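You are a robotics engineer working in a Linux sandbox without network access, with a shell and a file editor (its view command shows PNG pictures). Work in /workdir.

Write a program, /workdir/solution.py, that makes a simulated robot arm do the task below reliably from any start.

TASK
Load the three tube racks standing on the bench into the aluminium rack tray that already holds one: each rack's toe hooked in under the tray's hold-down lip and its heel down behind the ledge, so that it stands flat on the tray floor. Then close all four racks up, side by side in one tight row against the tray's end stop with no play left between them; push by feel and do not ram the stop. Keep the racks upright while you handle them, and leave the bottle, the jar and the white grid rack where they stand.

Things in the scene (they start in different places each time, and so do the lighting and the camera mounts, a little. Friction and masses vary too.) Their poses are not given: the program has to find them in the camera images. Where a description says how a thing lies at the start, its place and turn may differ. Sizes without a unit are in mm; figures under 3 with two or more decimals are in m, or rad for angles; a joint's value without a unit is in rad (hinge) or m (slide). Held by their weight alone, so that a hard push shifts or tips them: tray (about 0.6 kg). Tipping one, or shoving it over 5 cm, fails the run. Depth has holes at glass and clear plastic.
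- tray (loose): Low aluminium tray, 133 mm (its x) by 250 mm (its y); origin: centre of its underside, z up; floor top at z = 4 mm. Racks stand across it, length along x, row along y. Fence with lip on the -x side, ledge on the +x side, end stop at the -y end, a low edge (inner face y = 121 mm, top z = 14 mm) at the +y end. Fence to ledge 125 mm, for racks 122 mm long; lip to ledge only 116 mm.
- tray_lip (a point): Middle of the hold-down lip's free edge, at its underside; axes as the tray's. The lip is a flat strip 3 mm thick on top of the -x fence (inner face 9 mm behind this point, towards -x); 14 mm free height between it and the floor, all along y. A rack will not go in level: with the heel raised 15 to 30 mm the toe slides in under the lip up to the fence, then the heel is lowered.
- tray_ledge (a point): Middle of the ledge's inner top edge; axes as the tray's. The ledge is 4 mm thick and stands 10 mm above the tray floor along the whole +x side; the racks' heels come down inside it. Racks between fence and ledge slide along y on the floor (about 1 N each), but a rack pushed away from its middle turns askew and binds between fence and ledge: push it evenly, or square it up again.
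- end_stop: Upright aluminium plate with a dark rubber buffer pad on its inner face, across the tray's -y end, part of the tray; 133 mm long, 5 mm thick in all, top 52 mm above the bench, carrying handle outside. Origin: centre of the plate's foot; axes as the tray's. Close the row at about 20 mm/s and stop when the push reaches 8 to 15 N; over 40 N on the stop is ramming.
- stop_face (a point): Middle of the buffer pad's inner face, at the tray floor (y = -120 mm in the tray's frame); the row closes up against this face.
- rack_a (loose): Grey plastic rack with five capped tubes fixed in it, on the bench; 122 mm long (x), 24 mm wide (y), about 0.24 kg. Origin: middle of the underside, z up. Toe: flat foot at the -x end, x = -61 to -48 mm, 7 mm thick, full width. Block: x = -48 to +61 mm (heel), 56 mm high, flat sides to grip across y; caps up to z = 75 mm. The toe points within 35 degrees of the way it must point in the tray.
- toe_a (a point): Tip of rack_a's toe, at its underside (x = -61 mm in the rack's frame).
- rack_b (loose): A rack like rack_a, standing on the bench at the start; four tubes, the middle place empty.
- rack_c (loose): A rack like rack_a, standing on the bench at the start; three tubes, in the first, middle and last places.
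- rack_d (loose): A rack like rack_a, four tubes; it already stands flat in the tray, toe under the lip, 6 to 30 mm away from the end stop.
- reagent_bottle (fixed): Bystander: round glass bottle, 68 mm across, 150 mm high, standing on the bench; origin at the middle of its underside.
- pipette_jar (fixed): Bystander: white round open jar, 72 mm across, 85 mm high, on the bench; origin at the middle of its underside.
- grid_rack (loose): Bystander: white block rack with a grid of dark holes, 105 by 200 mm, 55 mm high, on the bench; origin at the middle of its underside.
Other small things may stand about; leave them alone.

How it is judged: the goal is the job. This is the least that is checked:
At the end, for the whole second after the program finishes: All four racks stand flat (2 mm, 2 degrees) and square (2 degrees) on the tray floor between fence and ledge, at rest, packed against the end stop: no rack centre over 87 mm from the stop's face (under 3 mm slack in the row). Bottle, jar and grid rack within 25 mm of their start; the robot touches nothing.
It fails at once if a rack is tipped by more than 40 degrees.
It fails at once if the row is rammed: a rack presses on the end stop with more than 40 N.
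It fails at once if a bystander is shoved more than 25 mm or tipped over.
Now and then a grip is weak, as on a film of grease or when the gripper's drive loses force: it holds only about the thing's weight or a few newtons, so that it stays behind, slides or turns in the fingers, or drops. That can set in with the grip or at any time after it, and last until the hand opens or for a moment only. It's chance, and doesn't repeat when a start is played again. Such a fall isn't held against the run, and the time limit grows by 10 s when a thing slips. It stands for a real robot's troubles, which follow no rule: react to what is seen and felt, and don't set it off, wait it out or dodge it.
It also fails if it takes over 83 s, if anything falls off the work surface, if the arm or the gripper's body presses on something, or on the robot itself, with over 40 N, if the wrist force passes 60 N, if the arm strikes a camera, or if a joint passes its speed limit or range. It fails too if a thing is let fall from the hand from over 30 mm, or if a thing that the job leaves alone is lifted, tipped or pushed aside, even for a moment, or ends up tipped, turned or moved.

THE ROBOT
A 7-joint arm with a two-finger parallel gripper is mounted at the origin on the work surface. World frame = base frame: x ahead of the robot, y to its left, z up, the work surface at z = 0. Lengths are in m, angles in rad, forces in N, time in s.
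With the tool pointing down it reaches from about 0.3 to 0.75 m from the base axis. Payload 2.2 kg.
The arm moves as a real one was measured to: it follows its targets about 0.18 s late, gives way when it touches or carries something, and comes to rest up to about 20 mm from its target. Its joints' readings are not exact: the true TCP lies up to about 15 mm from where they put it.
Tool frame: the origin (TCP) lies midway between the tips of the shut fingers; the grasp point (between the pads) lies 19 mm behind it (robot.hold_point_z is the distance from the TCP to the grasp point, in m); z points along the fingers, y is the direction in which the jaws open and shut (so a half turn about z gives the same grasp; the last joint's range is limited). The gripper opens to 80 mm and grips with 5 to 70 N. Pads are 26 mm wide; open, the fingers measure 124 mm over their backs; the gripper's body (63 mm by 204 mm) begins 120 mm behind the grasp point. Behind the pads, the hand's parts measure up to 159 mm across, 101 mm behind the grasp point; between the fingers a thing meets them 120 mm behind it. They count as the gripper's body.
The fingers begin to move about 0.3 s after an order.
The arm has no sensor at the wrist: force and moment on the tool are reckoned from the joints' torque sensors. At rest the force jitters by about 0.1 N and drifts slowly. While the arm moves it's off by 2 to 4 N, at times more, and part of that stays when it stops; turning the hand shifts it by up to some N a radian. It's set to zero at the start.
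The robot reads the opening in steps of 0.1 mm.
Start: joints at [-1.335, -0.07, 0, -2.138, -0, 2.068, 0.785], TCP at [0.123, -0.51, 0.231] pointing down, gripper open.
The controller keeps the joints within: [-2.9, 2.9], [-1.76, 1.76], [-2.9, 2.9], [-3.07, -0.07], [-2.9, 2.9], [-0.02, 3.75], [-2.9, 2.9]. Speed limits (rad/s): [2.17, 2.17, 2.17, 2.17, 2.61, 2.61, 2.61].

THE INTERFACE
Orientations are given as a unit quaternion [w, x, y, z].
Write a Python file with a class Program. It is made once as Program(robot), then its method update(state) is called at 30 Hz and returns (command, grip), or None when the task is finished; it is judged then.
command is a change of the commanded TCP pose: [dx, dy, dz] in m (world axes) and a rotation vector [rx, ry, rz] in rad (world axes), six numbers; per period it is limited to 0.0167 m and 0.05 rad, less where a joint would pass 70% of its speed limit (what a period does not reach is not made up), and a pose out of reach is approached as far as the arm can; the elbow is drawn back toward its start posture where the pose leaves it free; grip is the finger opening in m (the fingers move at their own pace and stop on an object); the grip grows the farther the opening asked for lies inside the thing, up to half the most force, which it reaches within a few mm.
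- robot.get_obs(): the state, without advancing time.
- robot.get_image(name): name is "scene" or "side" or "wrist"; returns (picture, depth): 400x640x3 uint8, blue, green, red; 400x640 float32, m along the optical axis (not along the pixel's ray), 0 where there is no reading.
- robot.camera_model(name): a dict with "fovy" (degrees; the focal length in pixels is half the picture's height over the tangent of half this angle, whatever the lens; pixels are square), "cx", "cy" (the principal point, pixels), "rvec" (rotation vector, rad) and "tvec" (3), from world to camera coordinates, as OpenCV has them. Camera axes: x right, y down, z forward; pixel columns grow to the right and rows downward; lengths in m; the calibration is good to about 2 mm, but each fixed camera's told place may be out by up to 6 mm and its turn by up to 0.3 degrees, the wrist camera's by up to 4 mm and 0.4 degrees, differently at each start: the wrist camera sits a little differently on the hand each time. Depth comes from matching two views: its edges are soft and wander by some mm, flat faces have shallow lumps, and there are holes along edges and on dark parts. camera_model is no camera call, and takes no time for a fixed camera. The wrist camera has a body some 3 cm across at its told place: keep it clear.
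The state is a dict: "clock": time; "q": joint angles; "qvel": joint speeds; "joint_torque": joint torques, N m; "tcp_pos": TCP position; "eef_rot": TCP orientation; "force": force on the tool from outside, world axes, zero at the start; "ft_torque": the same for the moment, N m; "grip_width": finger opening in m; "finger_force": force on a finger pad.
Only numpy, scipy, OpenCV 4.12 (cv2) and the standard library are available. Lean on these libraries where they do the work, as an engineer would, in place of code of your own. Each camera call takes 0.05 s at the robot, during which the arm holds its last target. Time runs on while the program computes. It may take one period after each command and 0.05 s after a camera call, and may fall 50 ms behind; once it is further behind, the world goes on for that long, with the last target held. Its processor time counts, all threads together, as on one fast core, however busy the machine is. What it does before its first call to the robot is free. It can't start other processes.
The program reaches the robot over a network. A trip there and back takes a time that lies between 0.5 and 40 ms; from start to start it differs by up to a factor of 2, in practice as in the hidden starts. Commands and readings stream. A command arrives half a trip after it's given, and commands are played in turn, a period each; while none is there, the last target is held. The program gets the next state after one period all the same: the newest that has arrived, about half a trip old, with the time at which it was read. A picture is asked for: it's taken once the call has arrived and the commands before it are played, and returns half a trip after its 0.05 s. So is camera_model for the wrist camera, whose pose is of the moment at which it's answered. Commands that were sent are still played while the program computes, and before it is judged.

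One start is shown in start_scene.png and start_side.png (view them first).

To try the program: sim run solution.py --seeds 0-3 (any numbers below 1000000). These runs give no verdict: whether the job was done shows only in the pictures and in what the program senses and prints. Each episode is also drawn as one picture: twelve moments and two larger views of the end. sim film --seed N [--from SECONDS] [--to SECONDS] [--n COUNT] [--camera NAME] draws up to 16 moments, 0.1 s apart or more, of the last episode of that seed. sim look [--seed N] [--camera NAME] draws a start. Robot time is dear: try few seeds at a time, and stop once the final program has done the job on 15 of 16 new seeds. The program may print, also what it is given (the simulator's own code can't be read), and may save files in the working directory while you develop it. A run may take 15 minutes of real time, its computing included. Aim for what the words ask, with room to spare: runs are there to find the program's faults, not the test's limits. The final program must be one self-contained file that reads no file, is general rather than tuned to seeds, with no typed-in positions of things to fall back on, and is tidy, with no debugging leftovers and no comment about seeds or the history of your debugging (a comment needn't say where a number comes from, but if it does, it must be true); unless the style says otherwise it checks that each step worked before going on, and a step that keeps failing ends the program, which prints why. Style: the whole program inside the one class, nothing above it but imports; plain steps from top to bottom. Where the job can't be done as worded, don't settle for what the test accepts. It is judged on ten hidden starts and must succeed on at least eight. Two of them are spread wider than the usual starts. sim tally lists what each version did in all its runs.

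```bash
cd /workdir; ls -la; sim --help; nproc; python3 -c "import sys;print(sys.version)"
```

View /workdir/start_scene.png

View /workdir/start_side.png

```text
total 724
drwxr-xr-x  3 agent agent   4096 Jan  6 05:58 .
drwxr-xr-x 23 root  root    4096 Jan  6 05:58 ..
drwxr-xr-x  2 agent agent   4096 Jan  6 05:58 pics
-rw-r--r--  1 agent agent 347733 Jan  1  1970 start_scene.png
-rw-r--r--  1 agent agent 378494 Jan  1  1970 start_side.png
usage: sim [-h] {run,look,film,tally} ...

positional arguments:
  {run,look,film,tally}

options:
  -h, --help            show this help message and exit
4
3.13.15 (main, Aug  5 2026, 12:25:43) [GCC 15.3.0]
```

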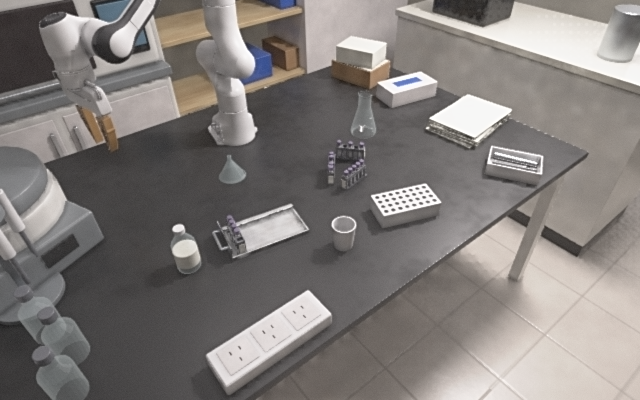

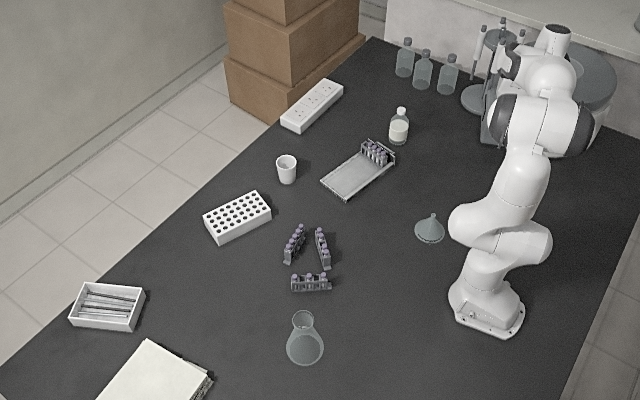

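```bash
cd /workdir; ls pics; for c in run look film tally; do sim $c --help; done; python3 -c "import cv2,scipy,numpy;print(cv2.__version__,scipy.__version__,numpy.__version__)"; python3 -c "import matplotlib"; sim look --seed 1; sim look --seed 2 --camera wrist
```

```text
usage: sim run [-h] [--seeds SEEDS] [--film] program

positional arguments:
  program

options:
  -h, --help     show this help message and exit
  --seeds SEEDS
  --film
usage: sim look [-h] [--seed SEED] [--camera CAMERA]

options:
  -h, --help       show this help message and exit
  --seed SEED
  --camera CAMERA
usage: sim film [-h] [--seed SEED] [--from START] [--to STOP] [--n N]
                [--camera CAMERA]

options:
  -h, --help       show this help message and exit
  --seed SEED
  --from START
  --to STOP
  --n N
  --camera CAMERA
usage: sim tally [-h] [program]

positional arguments:
  program

options:
  -h, --help  show this help message and exit
4.12.0 1.16.1 2.3.5
picture: /workdir/pics/look_1.png
picture: /workdir/pics/look_2.png
Traceback (most recent call last):
  File "<string>", line 1, in <module>
    import matplotlib
ModuleNotFoundError: No module named 'matplotlib'
```

View /workdir/pics/look_1.png

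View /workdir/pics/look_2.png

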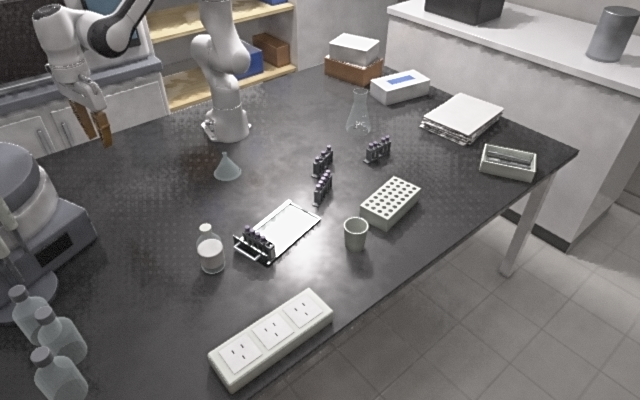

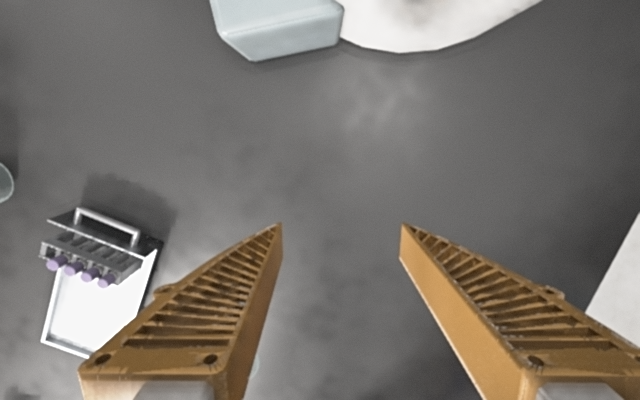

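```bash
cd /workdir; mkdir -p data; cat > probe.py <<'E'
import numpy as np, pickle, time, os
from scipy.spatial.transform import Rotation as Rot
class Program:
    def __init__(s, robot):
        s.r=robot; s.g=s.run(); s.log=[]; s.shots=[]
    def update(s, st):
        s.st=st
        try: c=next(s.g)
        except StopIteration:
            pickle.dump((s.shots,s.log),open('data/probe_%d.pkl'%len(os.listdir('data')),'wb')); return None
        s.log.append((dict(st),s.p.copy(),s.R.as_quat()))
        return c
    def snap(s,n):
        im,d=s.r.get_image(n); m=s.r.camera_model(n); s.shots.append((n,im,d,m,s.r.get_obs()))
    def move(s,p,R,T,grip=0.08,hold=25):
        p0,R0=s.p.copy(),s.R; n=int(T*30); rv=(R*R0.inv()).as_rotvec()
        for i in range(1,n+1):
            u=i/n; u=u*u*(3-2*u)
            pn=p0+(np.array(p)-p0)*u; Rn=Rot.from_rotvec(rv*u)*R0
            c=np.r_[pn-s.p,(Rn*s.R.inv()).as_rotvec()]; s.p,s.R=pn,Rn
            yield c,grip
        for i in range(hold): yield np.zeros(6),grip
        print(np.round(s.st['tcp_pos']-s.p,4), np.round((Rot.from_quat(s.st['eef_rot'],scalar_first=True)*s.R.inv()).as_rotvec(),4), np.round(s.st['force'],2), np.round(s.st['q'],2))
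    def run(s):
        s.p=np.array(s.st['tcp_pos']); s.R=Rot.from_quat(s.st['eef_rot'],scalar_first=True)
        print(s.st, s.R.as_matrix(), s.r.hold_point_z, dir(s.r))
        for n in ('scene','side','wrist'): s.snap(n); print(s.shots[-1][3])
        R=Rot.from_matrix([[1,0,0],[0,-1,0],[0,0,-1]])
        yield from s.move([0.42,-0.15,0.22],R,2.0); s.snap('wrist'); s.snap('scene'); s.snap('side')
        yield from s.move([0.48,-0.15,0.12],R,1.0); s.snap('wrist')
        yield from s.move([0.45,0.15,0.2],R,1.5); s.snap('wrist'); s.snap('scene'); s.snap('side')
        yield from s.move([0.45,0.15,0.12],R,1.0,0.0); s.snap('wrist')
E
sim run probe.py --seeds 0-1
```

```text
seed 0: ran (10.7 s)
  peaks (forces smoothed over 0.04 s; joint_speed as a share of its limit): {'wrist_N': 1.09, 'joint_speed': 0.25}
  printed:
    {'clock': 0.0, 'q': array([-1.33500767e+00, -7.01936172e-02,  1.42164170e-05, -2.14054584e+00,
           -6.81568294e-08,  2.06786305e+00,  7.85014073e-01]), 'qvel': array([-0.00174655, -0.0011419 , -0.00161457, -0.00059266,  0.00053604,
            0.00299827,  0.00017127]), 'joint_torque': array([ -0.03091338, -28.01403064,  -0.05798183,  22.96205719,
             0.55966576,   2.4717069 ,   0.03545892]), 'tcp_pos': array([ 0.12240704, -0.50945091,  0.22995836]), 'eef_rot': array([-7.70004639e-04,  7.85368740e-01, -6.19026973e-01, -9.77798334e-04]), 'force': array([0., 0., 0.]), 'ft_torque': array([-0.00260182, -0.00168296, -0.00391355]), 'finger_force': 0.0, 'grip_width': 0.080481} [[ 2.33609301e-01 -9.72330374e-01 -5.82557208e-04]
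     [-9.72327362e-01 -2.33610027e-01  2.42004223e-03]
     [-2.48917177e-03  1.09194060e-06 -9.99996902e-01]] 0.0189 ['IKError', '__class__', '__delattr__', '__dict__', '__dir__', '__doc__', '__eq__', '__format__', '__ge__', '__getattribute__', '__getstate__', '__gt__', '__hash__', '__init__', '__init_subclass__', '__le__', '__lt__', '__module__', '__ne__', '__new__', '__reduce__', '__reduce_ex__', '__repr__', '__setattr__', '__sizeof__', '__str__', '__subclasshook__', '__weakref__', 'camera_model', 'get_image', 'get_obs', 'hold_point_z']
    {'fovy': 49.564905619480356, 'cx': 320.6474182501355, 'cy': 198.35595162379505, 'rvec': array([ 2.1093087 ,  1.00762689, -0.45059205]), 'tvec': array([-0.35733688, -0.28127333,  1.80256992])}
    {'fovy': 40.12884857523584, 'cx': 317.45681553857344, 'cy': 193.72657905516974, 'rvec': array([ 0.90470062, -2.61004198,  0.96733772]), 'tvec': array([0.45323998, 0.3294682 , 1.61188047])}
    {'fovy': 68.77430507634134, 'cx': 318.76003178927397, 'cy': 198.9264834001154, 'rvec': array([-0.36415973,  3.0679032 ,  0.38572063]), 'tvec': array([0.01606062, 0.4764174 , 0.5512194 ])}
    [-0.0073  0.0041 -0.0021] [ 0.0067  0.0026 -0.0181] [-8.67 -3.06 -2.06] [-0.6  -0.33  0.24 -2.43  0.1   2.11  0.39]
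    [-0.006   0.0031 -0.003 ] [0.0159 0.0014 0.0134] [-8.53 -3.39 -1.61] [-0.46  0.    0.15 -2.37  0.02  2.37  0.45]
    [ 0.0005 -0.0019 -0.0053] [ 0.0038 -0.0098  0.0178] [-8.69 -2.5  -1.28] [ 0.03 -0.2   0.28 -2.37  0.07  2.19  1.03]
    [-0.003  -0.0001 -0.0009] [0.0093 0.0159 0.0131] [-8.61 -3.78  0.16] [ 0.17 -0.06  0.15 -2.44  0.03  2.37  1.06]
seed 1: ran (10.71 s)
  peaks (forces smoothed over 0.04 s; joint_speed as a share of its limit): {'wrist_N': 1.08, 'joint_speed': 0.25}
  printed:
    {'clock': 0.0, 'q': array([-1.33499867e+00, -7.01853692e-02,  1.66512926e-06, -2.14055480e+00,
            2.47423014e-06,  2.06788686e+00,  7.84996284e-01]), 'qvel': array([-0.00148294, -0.00047242,  0.00182478,  0.00096686,  0.00076232,
            0.00162991,  0.00068774]), 'joint_torque': array([-2.65776616e-02, -2.79817688e+01, -4.24723636e-02,  2.30004614e+01,
            5.88404234e-01,  2.48409772e+00,  3.49537874e-02]), 'tcp_pos': array([ 0.12240656, -0.5094539 ,  0.22995196]), 'eef_rot': array([-7.69195240e-04,  7.85372784e-01, -6.19021849e-01, -9.74235169e-04]), 'force': array([0., 0., 0.]), 'ft_torque': array([ 0.00386193, -0.00883593,  0.0026142 ]), 'finger_force': 0.0, 'grip_width': 0.080481} [[ 2.33622002e-01 -9.72327325e-01 -5.77978253e-04]
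     [-9.72324327e-01 -2.33622717e-01  2.41435573e-03]
     [-2.48257289e-03 -2.06430095e-06 -9.99996918e-01]] 0.0189 ['IKError', '__class__', '__delattr__', '__dict__', '__dir__', '__doc__', '__eq__', '__format__', '__ge__', '__getattribute__', '__getstate__', '__gt__', '__hash__', '__init__', '__init_subclass__', '__le__', '__lt__', '__module__', '__ne__', '__new__', '__reduce__', '__reduce_ex__', '__repr__', '__setattr__', '__sizeof__', '__str__', '__subclasshook__', '__weakref__', 'camera_model', 'get_image', 'get_obs', 'hold_point_z']
    {'fovy': 49.564905619480356, 'cx': 320.6474182501355, 'cy': 198.35595162379505, 'rvec': array([ 2.0905453 ,  0.98185758, -0.4476673 ]), 'tvec': array([-0.37144093, -0.2720847 ,  1.79108648])}
    {'fovy': 40.12884857523584, 'cx': 317.45681553857344, 'cy': 193.72657905516974, 'rvec': array([ 0.84537669, -2.62206388,  0.95485384]), 'tvec': array([0.47125739, 0.3057357 , 1.63239736])}
    {'fovy': 68.77430507634134, 'cx': 318.76003178927397, 'cy': 198.9264834001154, 'rvec': array([-0.36415962,  3.06790323,  0.38572069]), 'tvec': array([0.01605595, 0.47641551, 0.55122494])}
    [-0.0073  0.0041 -0.002 ] [ 0.0067  0.0026 -0.0181] [ 0.39  7.37 -1.39] [-0.6  -0.33  0.24 -2.43  0.1   2.11  0.39]
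    [-0.006   0.0031 -0.003 ] [0.0159 0.0014 0.0134] [ 0.26  6.7  -1.28] [-0.46  0.    0.15 -2.37  0.02  2.37  0.45]
    [ 0.0005 -0.0019 -0.0053] [ 0.0038 -0.0098  0.0178] [2.9  6.59 0.69] [ 0.03 -0.2   0.28 -2.37  0.07  2.19  1.03]
    [-0.003  -0.0001 -0.0009] [0.0093 0.0159 0.0131] [0.82 6.66 1.03] [ 0.17 -0.06  0.15 -2.44  0.03  2.37  1.06]
seed 0 drawn, picture: /workdir/pics/film_2_0.png
seed 1 drawn, picture: /workdir/pics/film_2_1.png
2 run
```

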